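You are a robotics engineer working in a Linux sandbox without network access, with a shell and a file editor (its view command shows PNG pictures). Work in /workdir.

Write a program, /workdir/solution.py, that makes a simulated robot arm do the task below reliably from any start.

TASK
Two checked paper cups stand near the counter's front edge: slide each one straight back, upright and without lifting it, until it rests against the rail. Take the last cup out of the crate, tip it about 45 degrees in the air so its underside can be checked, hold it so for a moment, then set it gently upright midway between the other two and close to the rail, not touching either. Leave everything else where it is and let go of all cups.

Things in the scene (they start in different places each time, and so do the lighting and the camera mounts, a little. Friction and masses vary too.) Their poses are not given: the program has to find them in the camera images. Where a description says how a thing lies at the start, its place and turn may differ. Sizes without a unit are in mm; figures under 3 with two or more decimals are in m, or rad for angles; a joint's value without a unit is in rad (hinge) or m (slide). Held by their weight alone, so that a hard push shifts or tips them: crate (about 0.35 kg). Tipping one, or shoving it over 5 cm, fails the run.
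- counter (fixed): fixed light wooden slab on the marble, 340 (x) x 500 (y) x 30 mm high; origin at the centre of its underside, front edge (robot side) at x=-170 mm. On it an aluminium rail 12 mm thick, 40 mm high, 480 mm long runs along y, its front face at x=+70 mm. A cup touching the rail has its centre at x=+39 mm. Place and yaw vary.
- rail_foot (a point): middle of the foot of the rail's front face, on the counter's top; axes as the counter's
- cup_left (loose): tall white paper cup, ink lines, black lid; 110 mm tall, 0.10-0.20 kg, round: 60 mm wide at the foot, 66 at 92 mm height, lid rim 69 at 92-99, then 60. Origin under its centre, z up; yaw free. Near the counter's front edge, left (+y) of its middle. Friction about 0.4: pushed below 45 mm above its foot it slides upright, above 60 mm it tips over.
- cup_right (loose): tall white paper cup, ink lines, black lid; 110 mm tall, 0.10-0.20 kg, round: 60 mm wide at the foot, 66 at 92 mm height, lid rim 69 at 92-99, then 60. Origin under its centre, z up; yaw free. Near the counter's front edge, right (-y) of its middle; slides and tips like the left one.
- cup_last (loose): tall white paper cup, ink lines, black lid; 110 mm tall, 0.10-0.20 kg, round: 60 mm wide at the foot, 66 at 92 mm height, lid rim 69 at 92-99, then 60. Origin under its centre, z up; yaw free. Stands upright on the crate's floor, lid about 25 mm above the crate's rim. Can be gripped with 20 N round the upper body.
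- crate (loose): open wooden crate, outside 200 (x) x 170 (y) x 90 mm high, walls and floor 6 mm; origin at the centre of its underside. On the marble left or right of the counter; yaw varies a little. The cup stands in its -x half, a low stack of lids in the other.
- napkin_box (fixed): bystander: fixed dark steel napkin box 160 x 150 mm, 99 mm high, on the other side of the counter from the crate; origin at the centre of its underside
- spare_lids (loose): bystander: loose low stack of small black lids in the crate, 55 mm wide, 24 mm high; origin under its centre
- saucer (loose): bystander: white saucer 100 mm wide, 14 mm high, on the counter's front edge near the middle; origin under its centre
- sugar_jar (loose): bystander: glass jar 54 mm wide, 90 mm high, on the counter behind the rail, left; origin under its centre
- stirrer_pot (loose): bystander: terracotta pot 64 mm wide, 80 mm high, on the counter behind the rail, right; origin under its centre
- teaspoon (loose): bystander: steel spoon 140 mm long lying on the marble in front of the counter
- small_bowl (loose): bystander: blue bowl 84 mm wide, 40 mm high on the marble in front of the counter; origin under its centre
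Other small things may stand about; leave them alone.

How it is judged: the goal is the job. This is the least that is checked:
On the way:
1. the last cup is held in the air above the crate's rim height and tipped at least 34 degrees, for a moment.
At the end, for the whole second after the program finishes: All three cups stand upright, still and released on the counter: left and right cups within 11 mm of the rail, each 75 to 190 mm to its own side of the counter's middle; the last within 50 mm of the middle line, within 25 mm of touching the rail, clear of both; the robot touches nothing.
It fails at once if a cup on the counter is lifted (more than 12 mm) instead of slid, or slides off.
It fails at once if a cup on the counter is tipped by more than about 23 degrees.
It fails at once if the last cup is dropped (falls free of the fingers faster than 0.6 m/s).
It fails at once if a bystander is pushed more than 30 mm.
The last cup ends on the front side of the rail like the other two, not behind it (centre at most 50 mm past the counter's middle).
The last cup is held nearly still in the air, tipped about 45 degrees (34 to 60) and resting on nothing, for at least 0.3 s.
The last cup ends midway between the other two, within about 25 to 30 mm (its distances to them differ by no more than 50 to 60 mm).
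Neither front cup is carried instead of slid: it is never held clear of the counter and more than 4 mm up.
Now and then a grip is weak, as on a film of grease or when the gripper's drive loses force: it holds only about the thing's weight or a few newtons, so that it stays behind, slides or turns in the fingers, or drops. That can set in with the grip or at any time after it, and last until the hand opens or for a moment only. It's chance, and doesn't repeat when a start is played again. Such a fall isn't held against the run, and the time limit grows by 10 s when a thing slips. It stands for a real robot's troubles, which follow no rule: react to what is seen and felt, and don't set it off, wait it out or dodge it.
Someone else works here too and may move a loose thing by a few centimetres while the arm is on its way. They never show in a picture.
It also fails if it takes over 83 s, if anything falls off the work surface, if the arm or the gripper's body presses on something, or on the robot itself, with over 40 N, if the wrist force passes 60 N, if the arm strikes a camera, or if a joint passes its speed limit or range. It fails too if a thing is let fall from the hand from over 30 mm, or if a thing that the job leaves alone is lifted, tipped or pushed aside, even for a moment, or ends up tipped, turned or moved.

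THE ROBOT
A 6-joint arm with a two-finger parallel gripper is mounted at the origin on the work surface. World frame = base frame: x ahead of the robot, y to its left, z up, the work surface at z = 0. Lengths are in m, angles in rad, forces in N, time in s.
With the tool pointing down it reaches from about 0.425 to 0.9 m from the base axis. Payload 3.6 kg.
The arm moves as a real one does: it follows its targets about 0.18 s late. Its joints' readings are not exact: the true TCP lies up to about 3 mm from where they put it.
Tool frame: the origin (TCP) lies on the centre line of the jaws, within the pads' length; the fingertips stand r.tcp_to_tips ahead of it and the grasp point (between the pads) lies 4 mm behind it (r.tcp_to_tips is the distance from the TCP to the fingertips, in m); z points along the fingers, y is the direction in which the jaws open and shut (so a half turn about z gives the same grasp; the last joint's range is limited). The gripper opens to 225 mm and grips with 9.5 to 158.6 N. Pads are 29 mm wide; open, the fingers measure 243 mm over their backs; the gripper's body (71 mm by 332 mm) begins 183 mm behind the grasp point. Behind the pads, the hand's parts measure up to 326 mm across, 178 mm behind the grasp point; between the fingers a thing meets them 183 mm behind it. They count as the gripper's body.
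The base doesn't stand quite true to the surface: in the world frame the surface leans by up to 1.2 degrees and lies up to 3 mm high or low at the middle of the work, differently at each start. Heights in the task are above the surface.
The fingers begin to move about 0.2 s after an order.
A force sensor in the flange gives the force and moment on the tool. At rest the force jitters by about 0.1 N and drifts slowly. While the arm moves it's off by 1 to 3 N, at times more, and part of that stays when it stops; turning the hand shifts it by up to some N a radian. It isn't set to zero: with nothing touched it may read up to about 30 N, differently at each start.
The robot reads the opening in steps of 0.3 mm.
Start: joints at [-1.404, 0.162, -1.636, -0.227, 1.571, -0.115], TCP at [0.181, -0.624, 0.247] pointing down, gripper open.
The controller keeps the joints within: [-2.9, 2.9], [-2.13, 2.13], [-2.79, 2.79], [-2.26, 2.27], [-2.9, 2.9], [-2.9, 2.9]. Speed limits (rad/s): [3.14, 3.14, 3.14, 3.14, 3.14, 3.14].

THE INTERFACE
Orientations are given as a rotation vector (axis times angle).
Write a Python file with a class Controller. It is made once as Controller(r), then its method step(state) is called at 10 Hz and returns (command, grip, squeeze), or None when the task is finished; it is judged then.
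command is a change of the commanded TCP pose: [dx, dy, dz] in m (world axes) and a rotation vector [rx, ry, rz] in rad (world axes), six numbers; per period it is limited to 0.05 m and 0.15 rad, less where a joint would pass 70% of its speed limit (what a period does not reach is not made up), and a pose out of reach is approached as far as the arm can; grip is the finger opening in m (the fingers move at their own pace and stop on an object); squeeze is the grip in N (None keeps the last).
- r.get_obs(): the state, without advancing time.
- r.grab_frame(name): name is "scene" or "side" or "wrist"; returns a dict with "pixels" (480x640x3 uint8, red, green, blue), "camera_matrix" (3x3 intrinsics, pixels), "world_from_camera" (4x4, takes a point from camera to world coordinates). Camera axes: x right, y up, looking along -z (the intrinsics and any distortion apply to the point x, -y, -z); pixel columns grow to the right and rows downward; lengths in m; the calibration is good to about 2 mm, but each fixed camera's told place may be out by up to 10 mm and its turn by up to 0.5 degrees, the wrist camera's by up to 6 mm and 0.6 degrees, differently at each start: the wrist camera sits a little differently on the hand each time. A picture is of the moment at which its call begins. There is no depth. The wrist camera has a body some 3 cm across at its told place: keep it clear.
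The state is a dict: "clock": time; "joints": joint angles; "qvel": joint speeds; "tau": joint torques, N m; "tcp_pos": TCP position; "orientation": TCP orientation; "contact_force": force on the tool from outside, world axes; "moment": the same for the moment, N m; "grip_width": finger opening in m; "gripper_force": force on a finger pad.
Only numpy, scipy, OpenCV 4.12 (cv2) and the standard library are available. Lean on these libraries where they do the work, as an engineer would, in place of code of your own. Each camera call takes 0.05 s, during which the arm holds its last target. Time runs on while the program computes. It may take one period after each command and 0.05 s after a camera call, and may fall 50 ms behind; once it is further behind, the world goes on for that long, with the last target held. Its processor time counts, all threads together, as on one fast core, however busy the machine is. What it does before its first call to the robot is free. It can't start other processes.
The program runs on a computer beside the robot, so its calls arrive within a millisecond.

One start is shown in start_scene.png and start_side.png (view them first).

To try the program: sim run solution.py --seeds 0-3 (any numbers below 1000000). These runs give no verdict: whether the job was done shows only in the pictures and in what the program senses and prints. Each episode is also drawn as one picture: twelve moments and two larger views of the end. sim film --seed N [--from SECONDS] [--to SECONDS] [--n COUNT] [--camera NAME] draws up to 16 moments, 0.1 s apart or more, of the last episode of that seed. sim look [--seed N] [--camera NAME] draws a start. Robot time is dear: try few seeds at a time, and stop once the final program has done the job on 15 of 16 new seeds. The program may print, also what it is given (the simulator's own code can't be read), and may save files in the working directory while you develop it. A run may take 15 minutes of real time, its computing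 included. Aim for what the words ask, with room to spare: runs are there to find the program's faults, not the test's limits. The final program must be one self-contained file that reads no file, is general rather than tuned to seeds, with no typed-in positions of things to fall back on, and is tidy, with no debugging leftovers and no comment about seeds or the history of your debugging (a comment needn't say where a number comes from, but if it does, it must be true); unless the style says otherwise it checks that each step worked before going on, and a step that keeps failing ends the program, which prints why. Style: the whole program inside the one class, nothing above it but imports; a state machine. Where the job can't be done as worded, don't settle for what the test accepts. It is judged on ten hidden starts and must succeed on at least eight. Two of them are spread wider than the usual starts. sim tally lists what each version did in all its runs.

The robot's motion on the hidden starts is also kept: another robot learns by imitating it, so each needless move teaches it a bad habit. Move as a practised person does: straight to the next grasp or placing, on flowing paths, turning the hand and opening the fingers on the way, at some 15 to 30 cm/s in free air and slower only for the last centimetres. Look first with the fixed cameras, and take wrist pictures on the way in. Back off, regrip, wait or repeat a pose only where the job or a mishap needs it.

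View /workdir/start_scene.png

View /workdir/start_side.png

```bash
cd /workdir; ls -la; sim --help; sim run --help; sim look --help; sim film --help; nproc; python3 -c "import cv2,scipy;print(cv2.__version__,scipy.__version__)"; python3 -c "import matplotlib"
```

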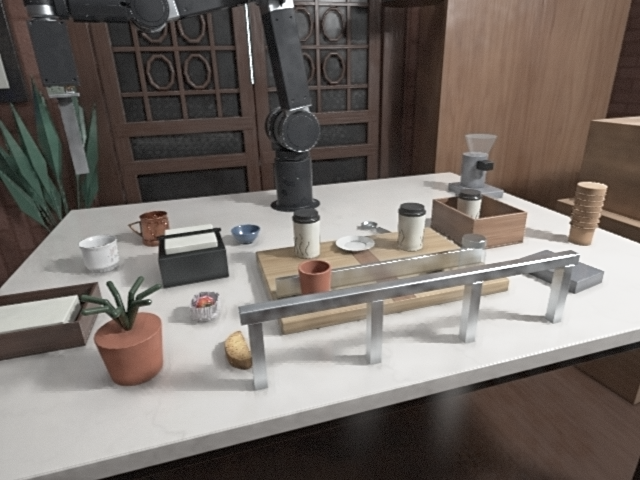

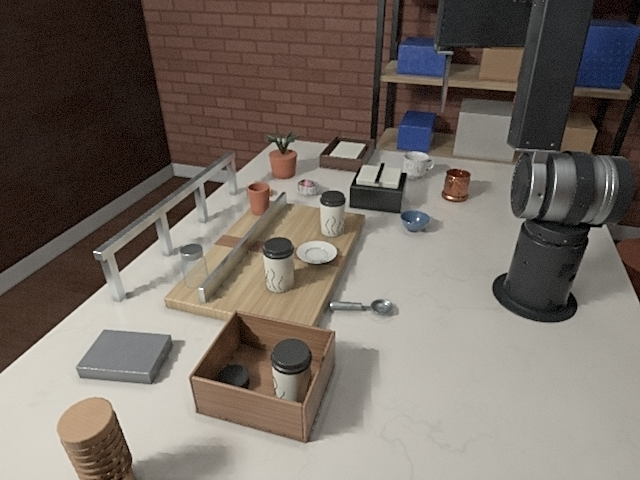

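```text
total 884
drwxr-xr-x  3 agent agent   4096 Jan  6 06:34 .
drwxr-xr-x 23 root  root    4096 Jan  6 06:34 ..
drwxr-xr-x  2 agent agent   4096 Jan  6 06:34 pics
-rw-r--r--  1 agent agent 417310 Jan  1  1970 start_scene.png
-rw-r--r--  1 agent agent 474539 Jan  1  1970 start_side.png
usage: sim [-h] {run,look,film,tally} ...

positional arguments:
  {run,look,film,tally}

options:
  -h, --help            show this help message and exit
usage: sim run [-h] [--seeds SEEDS] [--film] program

positional arguments:
  program

options:
  -h, --help     show this help message and exit
  --seeds SEEDS
  --film
usage: sim look [-h] [--seed SEED] [--camera CAMERA]

options:
  -h, --help       show this help message and exit
  --seed SEED
  --camera CAMERA
usage: sim film [-h] [--seed SEED] [--from START] [--to STOP] [--n N]
                [--camera CAMERA]

options:
  -h, --help       show this help message and exit
  --seed SEED
  --from START
  --to STOP
  --n N
  --camera CAMERA
4
4.12.0 1.16.1
Traceback (most recent call last):
  File "<string>", line 1, in <module>
    import matplotlib
ModuleNotFoundError: No module named 'matplotlib'
```

```bash
cd /workdir; mkdir -p d; cat > probe.py <<'E'
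import numpy as np, cv2, pickle, os, time
class Controller:
    def __init__(s,r):
        s.r=r
        print([a for a in dir(r) if not a.startswith('_')], r.tcp_to_tips)
    def step(s,st):
        print(st)
        F={n:s.r.grab_frame(n) for n in ('scene','side','wrist')}
        n=len([f for f in os.listdir('d') if f.startswith('p') and f.endswith('.pkl')])
        pickle.dump((st,F),open(f'd/p{n}.pkl','wb'))
        for k,f in F.items():
            print(k,{a:b for a,b in f.items() if a!='pixels'})
        return None
E
sim run probe.py --seeds 0; ls pics d
```

```text
seed 0: ran (1.45 s)
  peaks (forces smoothed over 0.04 s; joint_speed as a share of its limit): {'wrist_N': 0.3, 'joint_speed': 0.0}
  printed:
    ['Unreachable', 'get_obs', 'grab_frame', 'tcp_to_tips'] 0.008
    {'clock': 0.0, 'joints': array([-1.40431974,  0.16182805, -1.63625024, -0.2264158 ,  1.57079992,
           -0.11535606]), 'qvel': array([ 0.00088016, -0.0005427 , -0.00231899, -0.00052071, -0.0013054 ,
            0.00010618]), 'tau': array([-1.70840717e-01, -5.89998465e+01,  4.60111174e+01, -1.11217839e+01,
           -1.36370590e-03,  2.50182194e-03]), 'tcp_pos': array([ 0.18071176, -0.6241194 ,  0.24606584]), 'orientation': array([-2.51094513e+00,  1.88705944e+00,  9.82257167e-04]), 'contact_force': array([  6.84553913,  13.23291419, -22.16996511]), 'moment': array([ 0.45496459, -0.02020041,  0.12996886]), 'gripper_force': 0.0, 'grip_width': 0.224924}
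    scene {'camera_matrix': array([[408.54164842,   0.        , 322.87702306],
           [  0.        , 408.54164842, 231.35395391],
           [  0.        ,   0.        ,   1.        ]]), 'world_from_camera': array([[ 0.29798765, -0.36423507,  0.88234697,  1.41763015],
           [ 0.95437408,  0.09496623, -0.28311045, -0.32366104],
           [ 0.01932559,  0.9264525 ,  0.37591528,  0.4481205 ],
           [ 0.        ,  0.        ,  0.        ,  1.        ]])}
    side {'camera_matrix': array([[450.05357066,   0.        , 325.0207773 ],
           [  0.        , 450.05357066, 236.03049541],
           [  0.        ,   0.        ,   1.        ]]), 'world_from_camera': array([[-0.95653398,  0.15443402, -0.24737196,  0.21275089],
           [-0.29158374, -0.52002994,  0.80283733,  0.91077102],
           [-0.00465543,  0.84007083,  0.54245675,  0.67524368],
           [ 0.        ,  0.        ,  0.        ,  1.        ]])}
    wrist {'camera_matrix': array([[345.71406378,   0.        , 318.97043478],
           [  0.        , 345.71406378, 238.80613323],
           [  0.        ,   0.        ,   1.        ]]), 'world_from_camera': array([[-9.60576007e-01,  2.71853297e-01,  5.82195905e-02,
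             2.17561085e-01],
           [-2.78017234e-01, -9.39571907e-01, -1.99777501e-01,
            -7.03353490e-01],
           [ 3.91319360e-04, -2.08087524e-01,  9.78110132e-01,
             5.31394797e-01],
           [ 0.00000000e+00,  0.00000000e+00,  0.00000000e+00,
             1.00000000e+00]])}
1 run
d:
p0.pkl

pics:
```

```bash
cd /workdir; sed -i '/print/d' probe.py; sim run probe.py --seeds 1-11 | tail -3; sim look --seed 0 --camera wrist; ls pics d
cat > mont.py <<'E'
import pickle,cv2,numpy as np
for cam in ('scene','side','wrist'):
  for b in range(2):
    ims=[pickle.load(open(f'd/p{i}.pkl','rb'))[1][cam]['pixels'][...,::-1] for i in range(6*b,6*b+6)]
    cv2.imwrite(f'd/m_{cam}{b}.png',np.vstack([np.hstack(ims[:3]),np.hstack(ims[3:])]))
for i in range(12):
    F=pickle.load(open(f'd/p{i}.pkl','rb'))[1]
    print(i,[ (F[c]['world_from_camera'][:3,3].round(3),round(F[c]['camera_matrix'][0,0])) for c in F], list(F['scene']))
E
python3 mont.py
```

View /workdir/d/m_scene0.png

View /workdir/d/m_side0.png

View /workdir/d/m_wrist0.png

```text
        ^^^^^^
    IndentationError: expected an indented block after 'for' statement on line 9
11 run
picture: /workdir/pics/look_1.png
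d:
p0.pkl

pics:
look_1.png
Traceback (most recent call last):
  File "/workdir/mont.py", line 4, in <module>
    ims=[pickle.load(open(f'd/p{i}.pkl','rb'))[1][cam]['pixels'][...,::-1] for i in range(6*b,6*b+6)]
                     ~~~~^^^^^^^^^^^^^^^^^^^^
FileNotFoundError: [Errno 2] No such file or directory: 'd/p1.pkl'
```

```text
The path /workdir/d/m_scene0.png does not exist. Please provide a valid path.
```

```text
The path /workdir/d/m_side0.png does not exist. Please provide a valid path.
```

```text
The path /workdir/d/m_wrist0.png does not exist. Please provide a valid path.
```

```bash
cd /workdir; sed -i '/for k,f in/d' probe.py; sim run probe.py --seeds 1-11 | tail -3; python3 mont.py
```

View /workdir/d/m_scene0.png

View /workdir/d/m_side0.png

View /workdir/d/m_wrist0.png

```text
seed 11: ran (1.45 s)
  peaks (forces smoothed over 0.04 s; joint_speed as a share of its limit): {'wrist_N': 0.25, 'joint_speed': 0.0}
11 run
0 [(array([ 1.418, -0.324,  0.448]), 409), (array([0.213, 0.911, 0.675]), 450), (array([ 0.218, -0.703,  0.531]), 346)] ['pixels', 'camera_matrix', 'world_from_camera']
1 [(array([ 1.411, -0.296,  0.431]), 409), (array([0.24 , 0.916, 0.662]), 450), (array([ 0.218, -0.703,  0.531]), 346)] ['pixels', 'camera_matrix', 'world_from_camera']
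2 [(array([ 1.435, -0.298,  0.431]), 409), (array([0.213, 0.928, 0.66 ]), 450), (array([ 0.218, -0.703,  0.531]), 346)] ['pixels', 'camera_matrix', 'world_from_camera']
3 [(array([ 1.398, -0.291,  0.455]), 409), (array([0.217, 0.929, 0.654]), 450), (array([ 0.218, -0.703,  0.531]), 346)] ['pixels', 'camera_matrix', 'world_from_camera']
4 [(array([ 1.387, -0.295,  0.438]), 409), (array([0.213, 0.919, 0.679]), 450), (array([ 0.218, -0.703,  0.531]), 346)] ['pixels', 'camera_matrix', 'world_from_camera']
5 [(array([ 1.432, -0.303,  0.438]), 409), (array([0.217, 0.903, 0.694]), 450), (array([ 0.218, -0.703,  0.531]), 346)] ['pixels', 'camera_matrix', 'world_from_camera']
6 [(array([ 1.427, -0.289,  0.442]), 409), (array([0.222, 0.943, 0.662]), 450), (array([ 0.218, -0.703,  0.531]), 346)] ['pixels', 'camera_matrix', 'world_from_camera']
7 [(array([ 1.388, -0.316,  0.427]), 409), (array([0.198, 0.904, 0.672]), 450), (array([ 0.218, -0.703,  0.531]), 346)] ['pixels', 'camera_matrix', 'world_from_camera']
8 [(array([ 1.422, -0.277,  0.434]), 409), (array([0.241, 0.935, 0.66 ]), 450), (array([ 0.218, -0.703,  0.531]), 346)] ['pixels', 'camera_matrix', 'world_from_camera']
9 [(array([ 1.434, -0.305,  0.412]), 409), (array([0.232, 0.94 , 0.67 ]), 450), (array([ 0.218, -0.703,  0.531]), 346)] ['pixels', 'camera_matrix', 'world_from_camera']
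10 [(array([ 1.395, -0.3  ,  0.46 ]), 409), (array([0.226, 0.908, 0.66 ]), 450), (array([ 0.218, -0.703,  0.531]), 346)] ['pixels', 'camera_matrix', 'world_from_camera']
11 [(array([ 1.392, -0.293,  0.44 ]), 409), (array([0.213, 0.945, 0.655]), 450), (array([ 0.218, -0.703,  0.531]), 346)] ['pixels', 'camera_matrix', 'world_from_camera']
```

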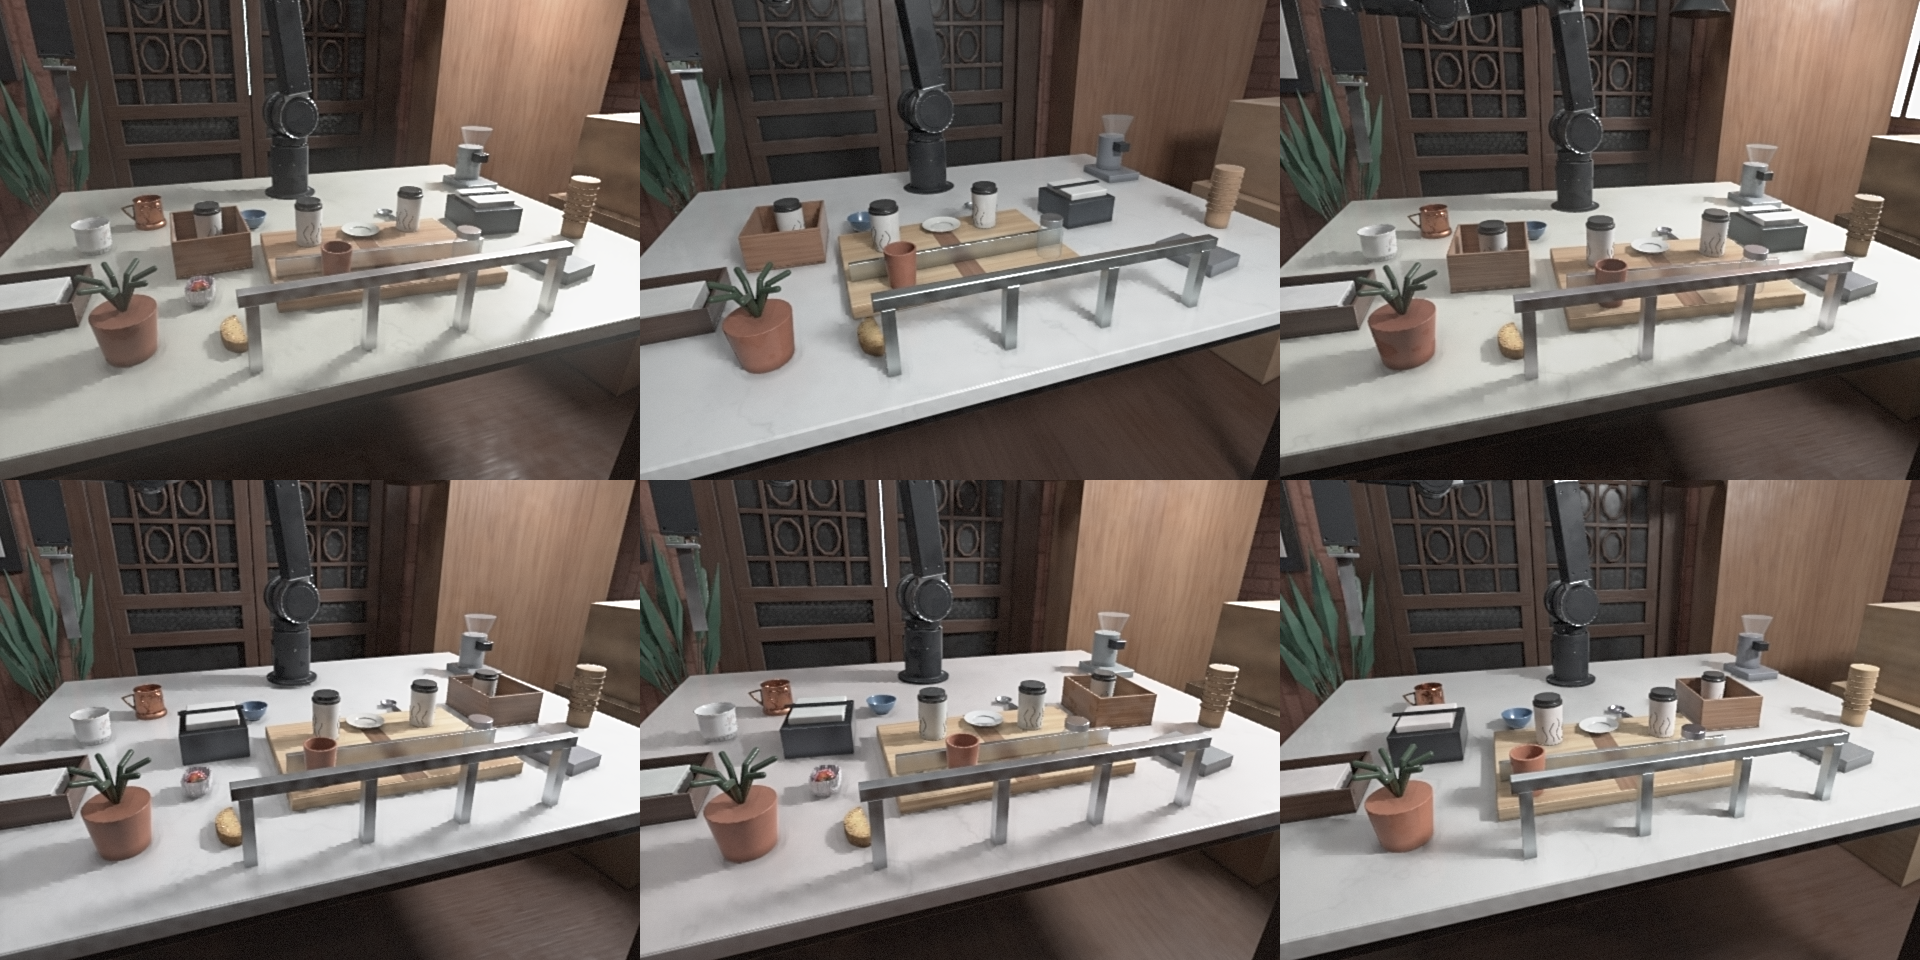

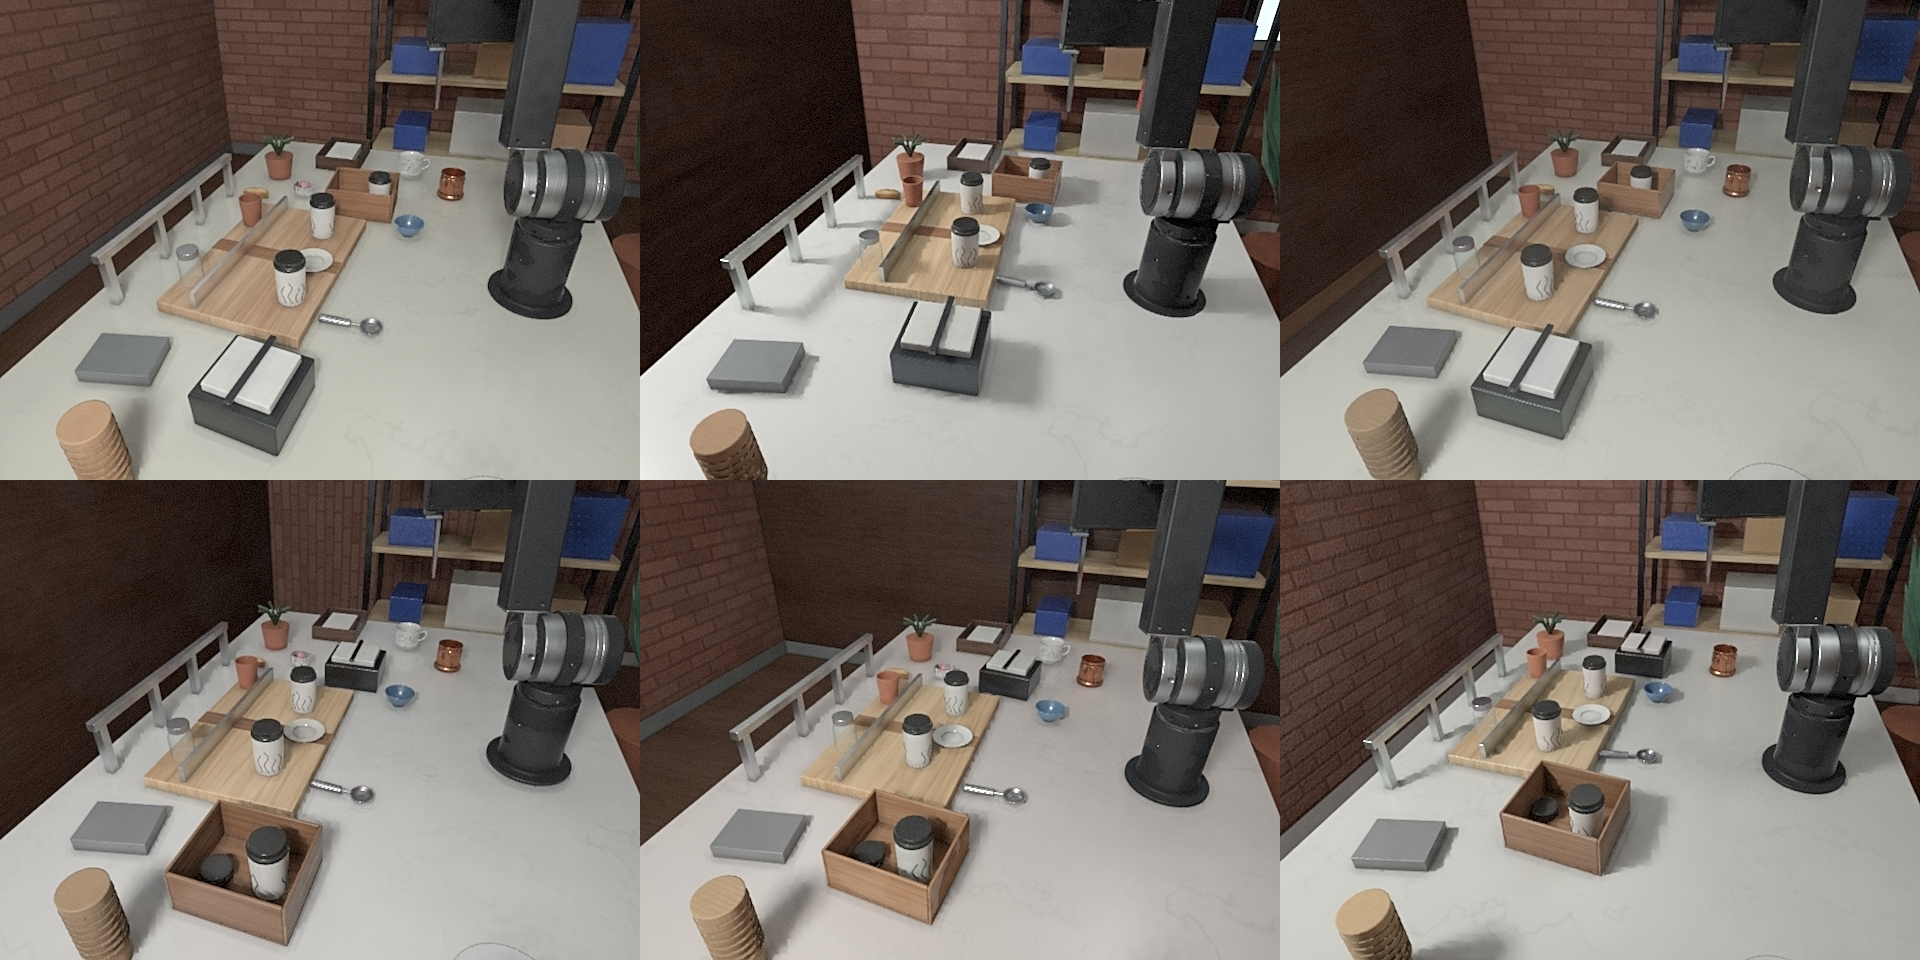

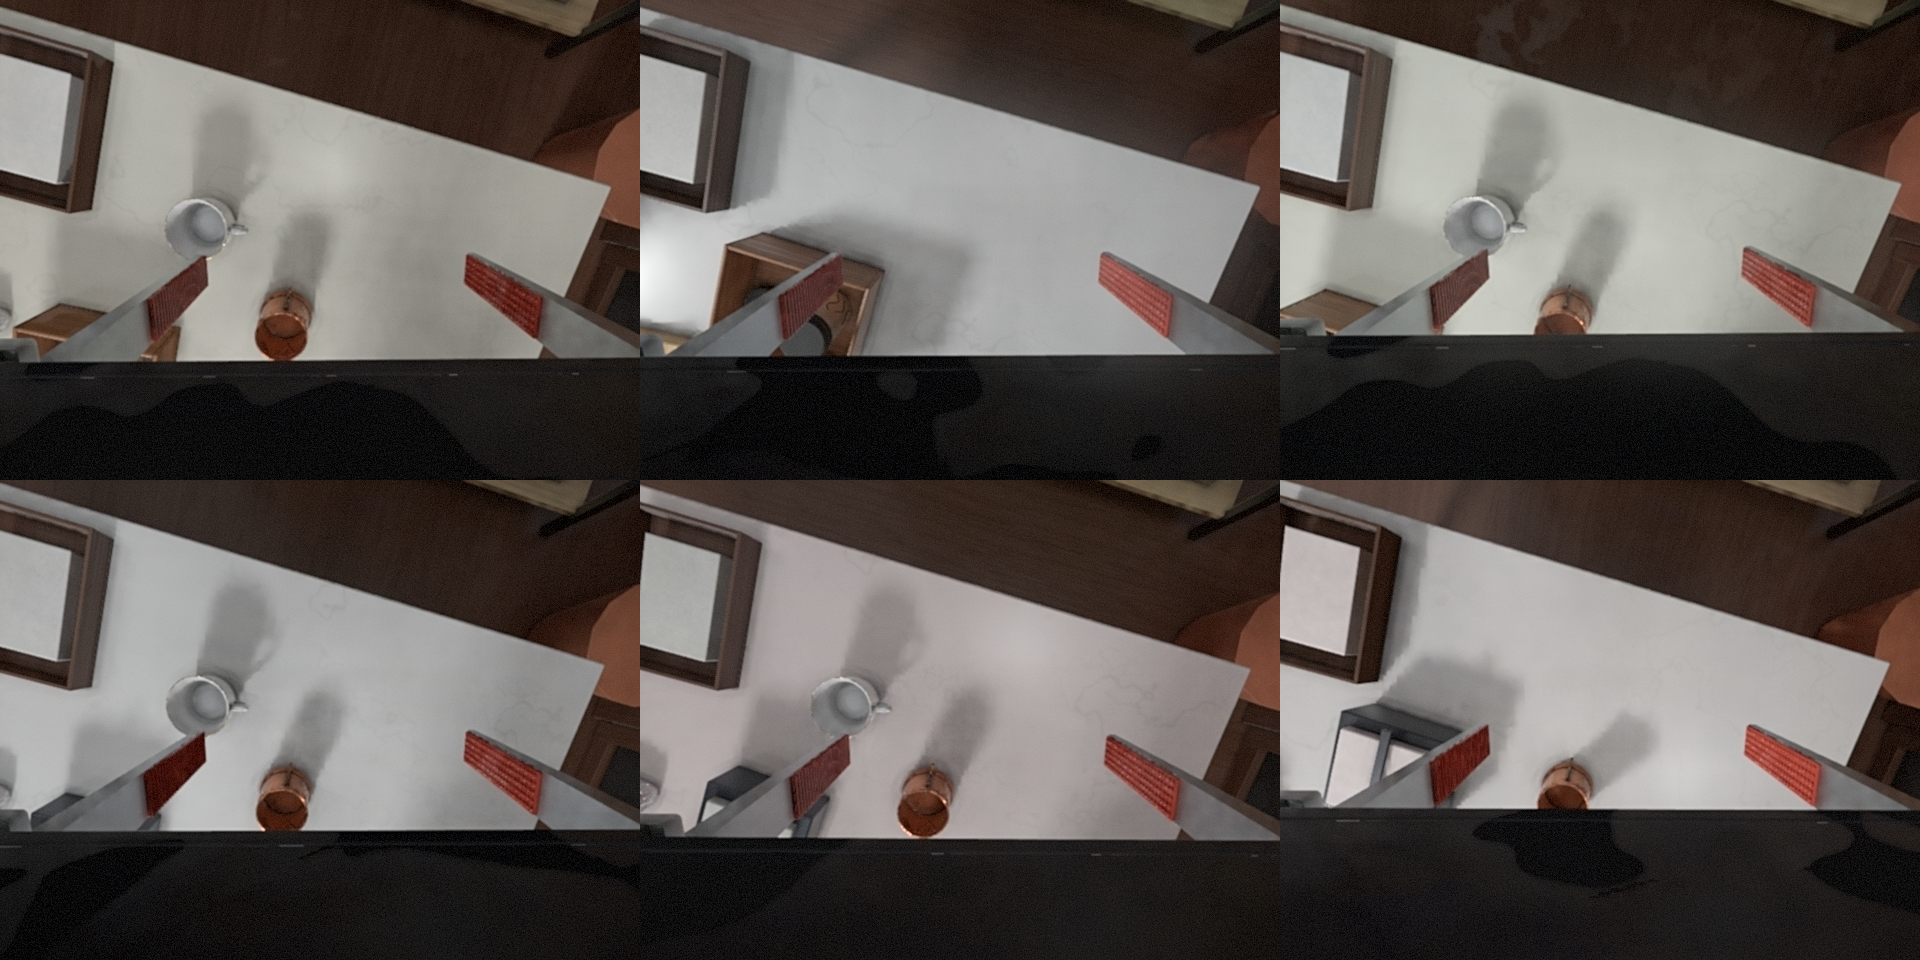

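```bash
cd /workdir; cat > util.py <<'E'
import pickle,cv2,numpy as np
from scipy.spatial.transform import Rotation as Rot
def load(i): return pickle.load(open(f'd/p{i}.pkl','rb'))
def proj(f,P):
    T=f['world_from_camera'];K=f['camera_matrix']
    c=(np.asarray(P)-T[:3,3])@T[:3,:3]
    return np.stack([K[0,2]+K[0,0]*c[...,0]/-c[...,2],K[1,2]+K[1,1]*c[...,1]/c[...,2]],-1)
def ortho(f,z,res=.002,x=(.25,1.05),y=(-.65,.65)):
    X,Y=np.meshgrid(np.arange(x[1],x[0],-res),np.arange(y[1],y[0],-res),indexing='ij')
    uv=proj(f,np.stack([X,Y,X*0+z],-1)).astype('f4')
    return cv2.remap(np.ascontiguousarray(f['pixels'][...,::-1]),uv[...,0],uv[...,1],cv2.INTER_LINEAR)
E
python3 -c "
from util import *
ims=[]
for i in range(12):
    o=ortho(load(i)[1]['side'],.03)
    for k in range(0,400,50): o[k+25,::4]=(0,0,255)
    for k in range(25,650,50): o[::4,k]=(0,0,255)
    ims.append(o[:400,:650])
cv2.imwrite('d/o.png',np.vstack([np.hstack(ims[k:k+3]) for k in range(0,12,3)]))
st,F=load(0)
R=Rot.from_rotvec(st['orientation']).as_matrix();print(R)
T=F['wrist']['world_from_camera'];print(R.T@(T[:3,3]-st['tcp_pos']),R.T@T[:3,:3])
"
```

View /workdir/d/o.png

```text
[[ 2.78116398e-01 -9.60547370e-01 -1.39982421e-04]
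 [-9.60546995e-01 -2.78116414e-01  8.54782714e-04]
 [-8.59990697e-04 -1.03269396e-04 -9.99999625e-01]]
[ 0.08611109 -0.01338869 -0.28540174] [[-1.03656976e-04  9.78288784e-01  2.07246336e-01]
 [ 9.99999872e-01  2.03889714e-04 -4.62281072e-04]
 [-4.94499784e-04  2.07246261e-01 -9.78288681e-01]]
```

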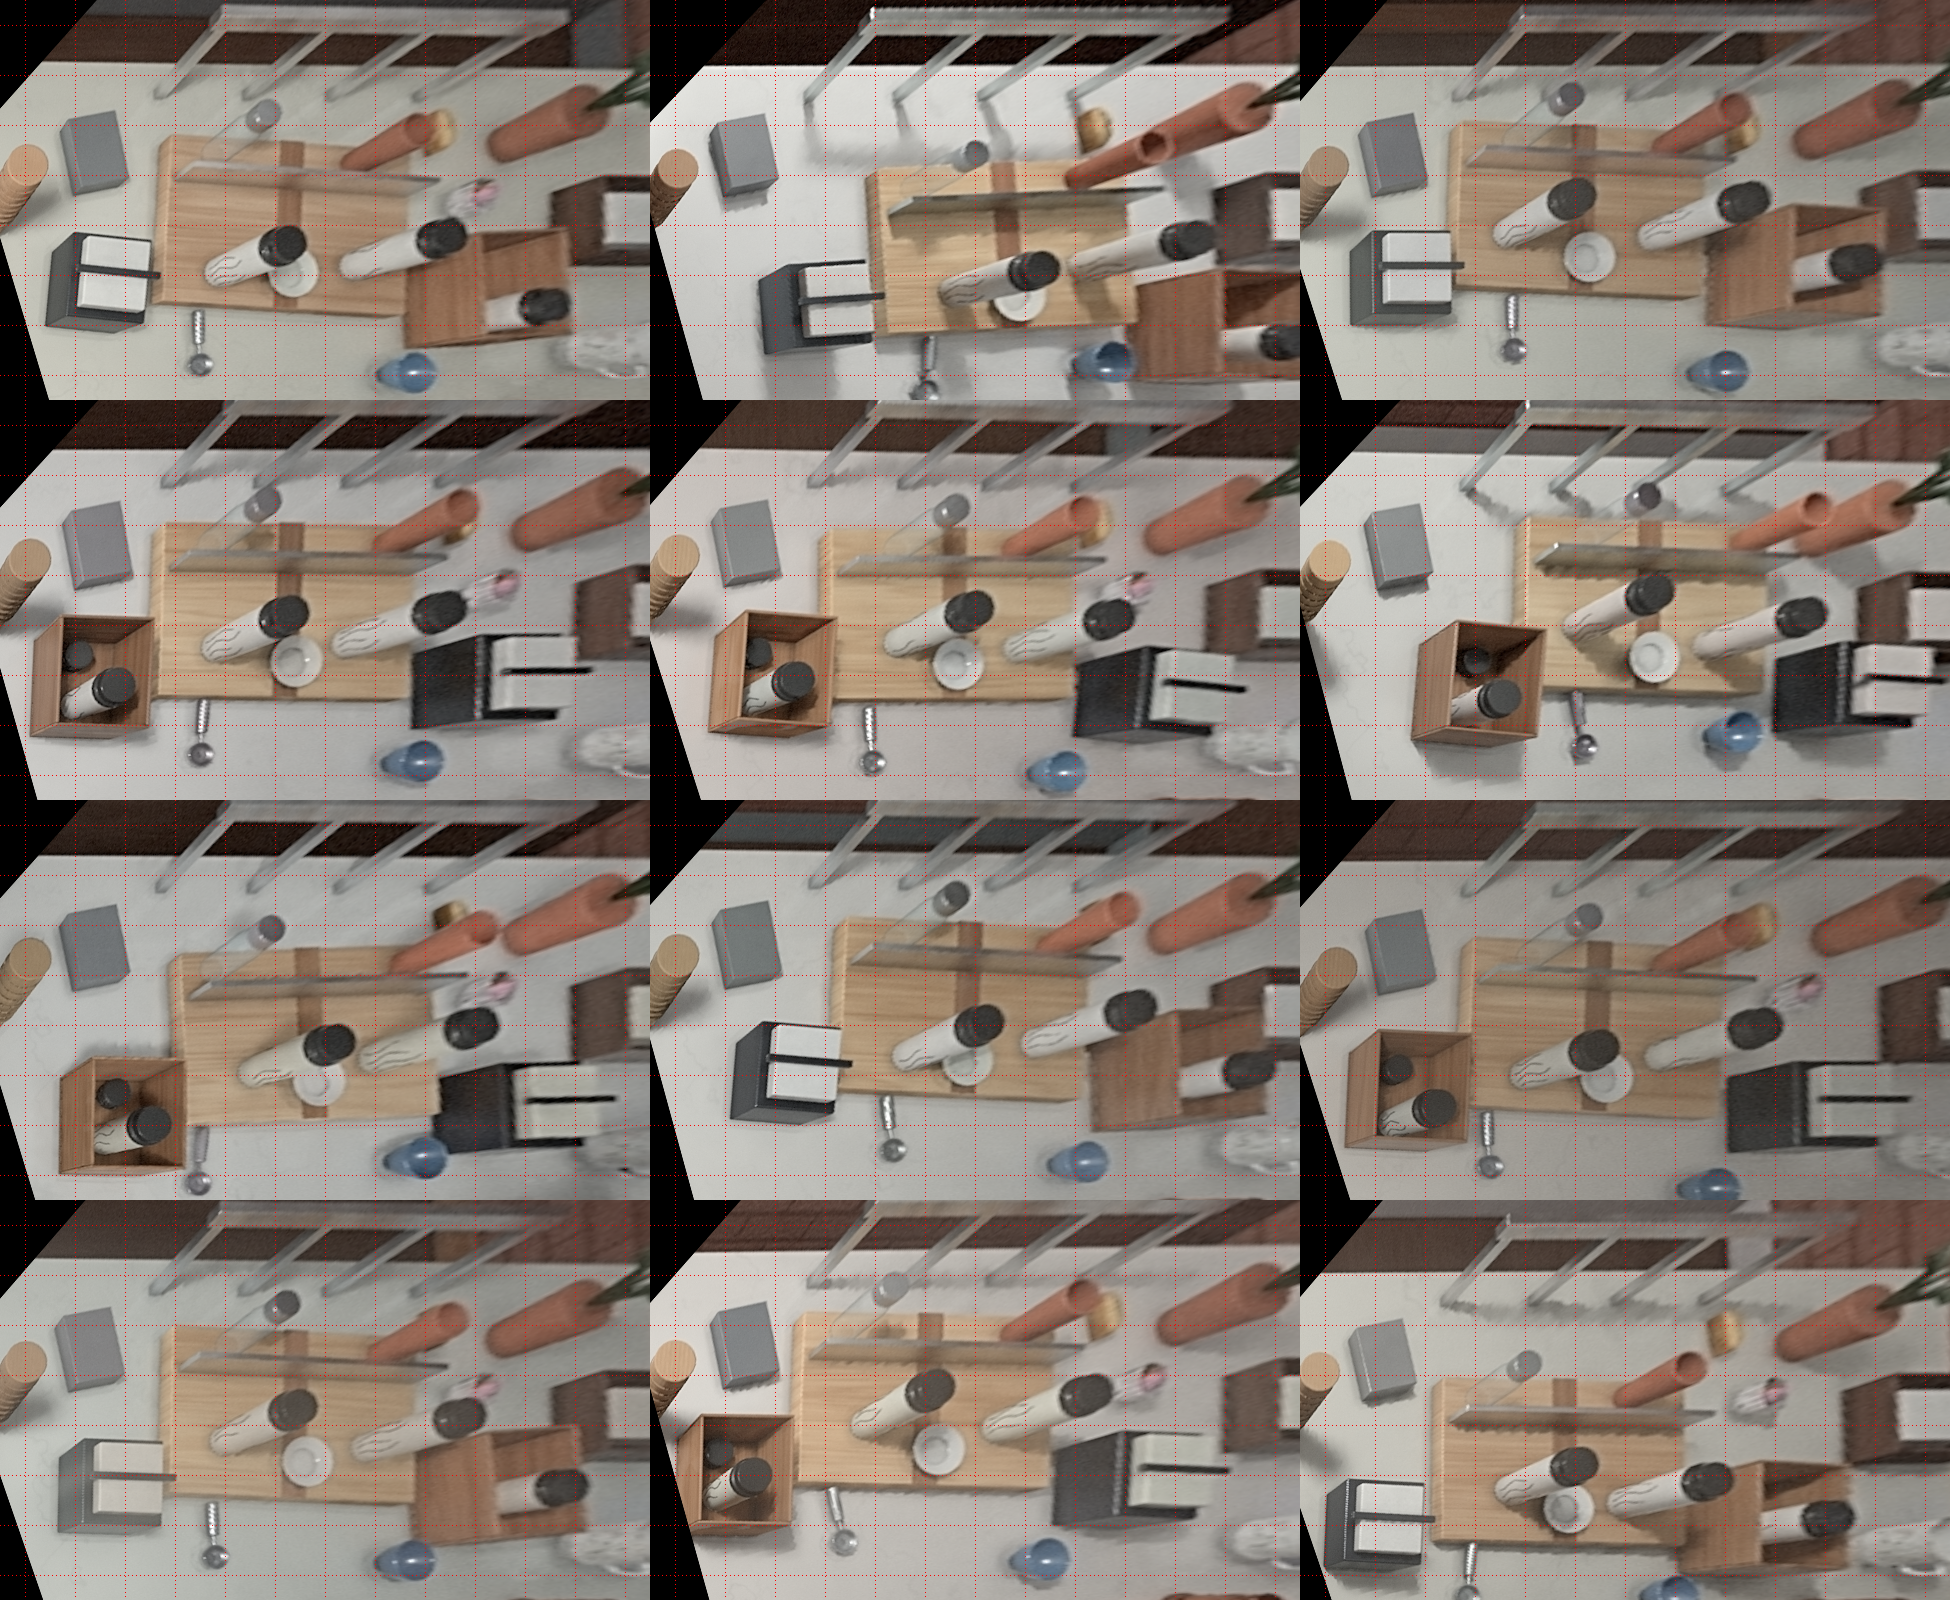

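```bash
cd /workdir; cat > t1.py <<'E'
from util import *
from scipy import ndimage, optimize
def sample(img,uv):
    return cv2.remap(img,uv[...,0].astype('f4'),uv[...,1].astype('f4'),cv2.INTER_LINEAR)
def cands(f):
    px=f['pixels'].astype('f4'); hi=cv2.GaussianBlur(px.max(2),(0,0),1); lo=px.min(2)
    white=cv2.GaussianBlur(cv2.dilate(np.clip(lo-1.5*(px.max(2)-lo),0,255),np.ones((1,3))),(0,0),1)
    X,Y=np.meshgrid(np.arange(.25,.95,.005),np.arange(-.7,.7,.005),indexing='ij')
    P=np.stack([X,Y,X*0+.122],-1)
    eye=f['world_from_camera'][:3,3]
    d=eye-P; d[...,2]=0; d/=np.linalg.norm(d,axis=-1,keepdims=True); s=np.cross([0,0,1],d); up=np.array([0,0,1.])
    at=lambda im,a,b,c: sample(im,proj(f,P+a*d+b*s+c*up))
    lid=np.array([at(hi,*o) for o in [(0,0,.005),(0,.02,.005),(0,-.02,.005),(.02,0,.003),(-.015,0,.005),(.02,.018,-.002),(.02,-.018,-.002)]])
    body=np.array([at(white,*o) for o in [(.033,0,-.022),(.028,.017,-.022),(.028,-.017,-.022)]])
    edge=np.array([at(hi,*o) for o in [(0,.045,0),(0,-.045,0),(-.05,0,.012)]])
    L=lid.mean(0)+lid.std(0)
    sc=(body.mean(0)-body.std(0)-L)/(body.mean(0)+L+20)+.5*np.mean((edge-L)/(edge+L+20),0)
    pk=(sc==ndimage.maximum_filter(sc,13))&(sc>.15)
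    o=np.argsort(-sc[pk])[:12]
    return P[pk][o],sc[pk][o],eye
for i in range(12):
    F=load(i)[1]
    A,sa,ea=cands(F['scene']);B,sb,eb=cands(F['side'])
    out=[]
    for a,s1 in zip(A,sa):
        for b,s2 in zip(B,sb):
            t=np.linalg.lstsq(np.c_[a-ea,eb-b],eb-ea,rcond=None)[0]
            p,q=ea+t[0]*(a-ea),eb+t[1]*(b-eb)
            m=np.linalg.norm(p-q);c=(p+q)/2
            if m<.035 and .08<c[2]<.165: out.append((round(s1+s2,2),round(s1,2),round(s2,2),round(m*1e3),c.round(3)))
    print(i,len(A),len(B))
    for o in sorted(out,key=lambda o:-o[0])[:5]: print('    ',*o)
w=load(0)[1]['wrist']['pixels'][...,::-1]
cv2.imwrite('d/z.png',np.vstack([cv2.resize(w[230:370,0:320],None,fx=4,fy=4,interpolation=cv2.INTER_CUBIC),cv2.resize(w[230:370,320:640],None,fx=4,fy=4,interpolation=cv2.INTER_CUBIC)]))
E
python3 t1.py
```

View /workdir/d/z.png

```text
0 12 12
     0.96 0.3 0.66 13 [0.505 0.207 0.138]
     0.87 0.49 0.38 4 [0.825 0.515 0.15 ]
     0.7 0.38 0.33 22 [0.866 0.244 0.115]
     0.67 0.36 0.3 21 [0.464 0.673 0.097]
     0.62 0.39 0.22 23 [0.81  0.211 0.162]
1 12 12
     1.0 0.34 0.67 6 [0.838 0.493 0.134]
     0.96 0.57 0.39 9 [0.464 0.046 0.127]
     0.93 0.57 0.35 18 [ 0.576 -0.224  0.148]
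     0.93 0.38 0.56 6 [0.874 0.261 0.099]
     0.91 0.57 0.34 14 [ 0.521 -0.218  0.127]
2 12 12
     0.94 0.51 0.43 0 [0.83  0.499 0.139]
     0.78 0.22 0.56 14 [ 0.583 -0.068  0.133]
     0.61 0.31 0.3 28 [0.43  0.669 0.086]
     0.5 0.19 0.31 11 [0.867 0.27  0.104]
3 12 12
     1.08 0.6 0.48 31 [ 0.398 -0.101  0.108]
     1.05 0.5 0.55 30 [0.847 0.436 0.158]
     1.05 0.5 0.55 34 [0.831 0.509 0.146]
     1.0 0.38 0.63 8 [0.889 0.251 0.113]
     1.0 0.29 0.71 9 [ 0.566 -0.05   0.128]
4 12 12
     1.06 0.64 0.42 31 [ 0.4   -0.108  0.12 ]
     0.93 0.64 0.3 34 [ 0.45  -0.116  0.134]
     0.88 0.52 0.36 20 [0.833 0.509 0.152]
     0.87 0.24 0.63 8 [ 0.558 -0.102  0.125]
     0.84 0.27 0.57 12 [0.569 0.143 0.13 ]
5 12 12
     1.07 0.56 0.5 26 [ 0.548 -0.137  0.161]
     1.01 0.56 0.45 6 [ 0.463 -0.131  0.149]
     0.99 0.56 0.43 18 [ 0.41  -0.125  0.139]
     0.89 0.59 0.3 7 [0.467 0.658 0.085]
     0.76 0.25 0.5 1 [ 0.566 -0.173  0.129]
6 12 12
     1.01 0.53 0.48 6 [0.831 0.481 0.152]
     0.98 0.36 0.62 14 [0.881 0.258 0.104]
     0.97 0.36 0.61 32 [0.882 0.225 0.116]
     0.82 0.48 0.34 34 [ 0.607 -0.367  0.085]
     0.78 0.27 0.5 30 [0.874 0.069 0.114]
7 12 12
     0.83 0.43 0.4 34 [0.843 0.429 0.163]
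     0.81 0.24 0.57 2 [ 0.568 -0.127  0.133]
     0.78 0.43 0.35 15 [0.826 0.493 0.154]
     0.63 0.27 0.36 18 [0.878 0.225 0.121]
8 12 12
     0.95 0.59 0.36 0 [ 0.363 -0.097  0.108]
     0.78 0.25 0.53 25 [ 0.546 -0.059  0.128]
9 12 12
     0.79 0.44 0.35 35 [0.856 0.453 0.145]
     0.74 0.47 0.27 17 [0.878 0.264 0.101]
     0.62 0.39 0.23 25 [0.824 0.232 0.144]
     0.62 0.27 0.35 26 [0.839 0.43  0.134]
     0.59 0.39 0.2 15 [0.826 0.204 0.154]
10 12 12
     0.87 0.52 0.35 31 [0.853 0.431 0.154]
     0.86 0.52 0.34 11 [0.841 0.482 0.145]
     0.79 0.33 0.46 10 [ 0.6  -0.06  0.13]
     0.5 0.19 0.31 1 [0.894 0.268 0.107]
11 12 12
     1.01 0.57 0.43 35 [ 0.382 -0.115  0.148]
     0.71 0.31 0.39 25 [0.477 0.207 0.122]
     0.6 0.34 0.27 18 [0.358 0.614 0.091]
     0.59 0.31 0.28 8 [0.869 0.28  0.09 ]
     0.42 0.21 0.2 27 [0.856 0.027 0.097]
```

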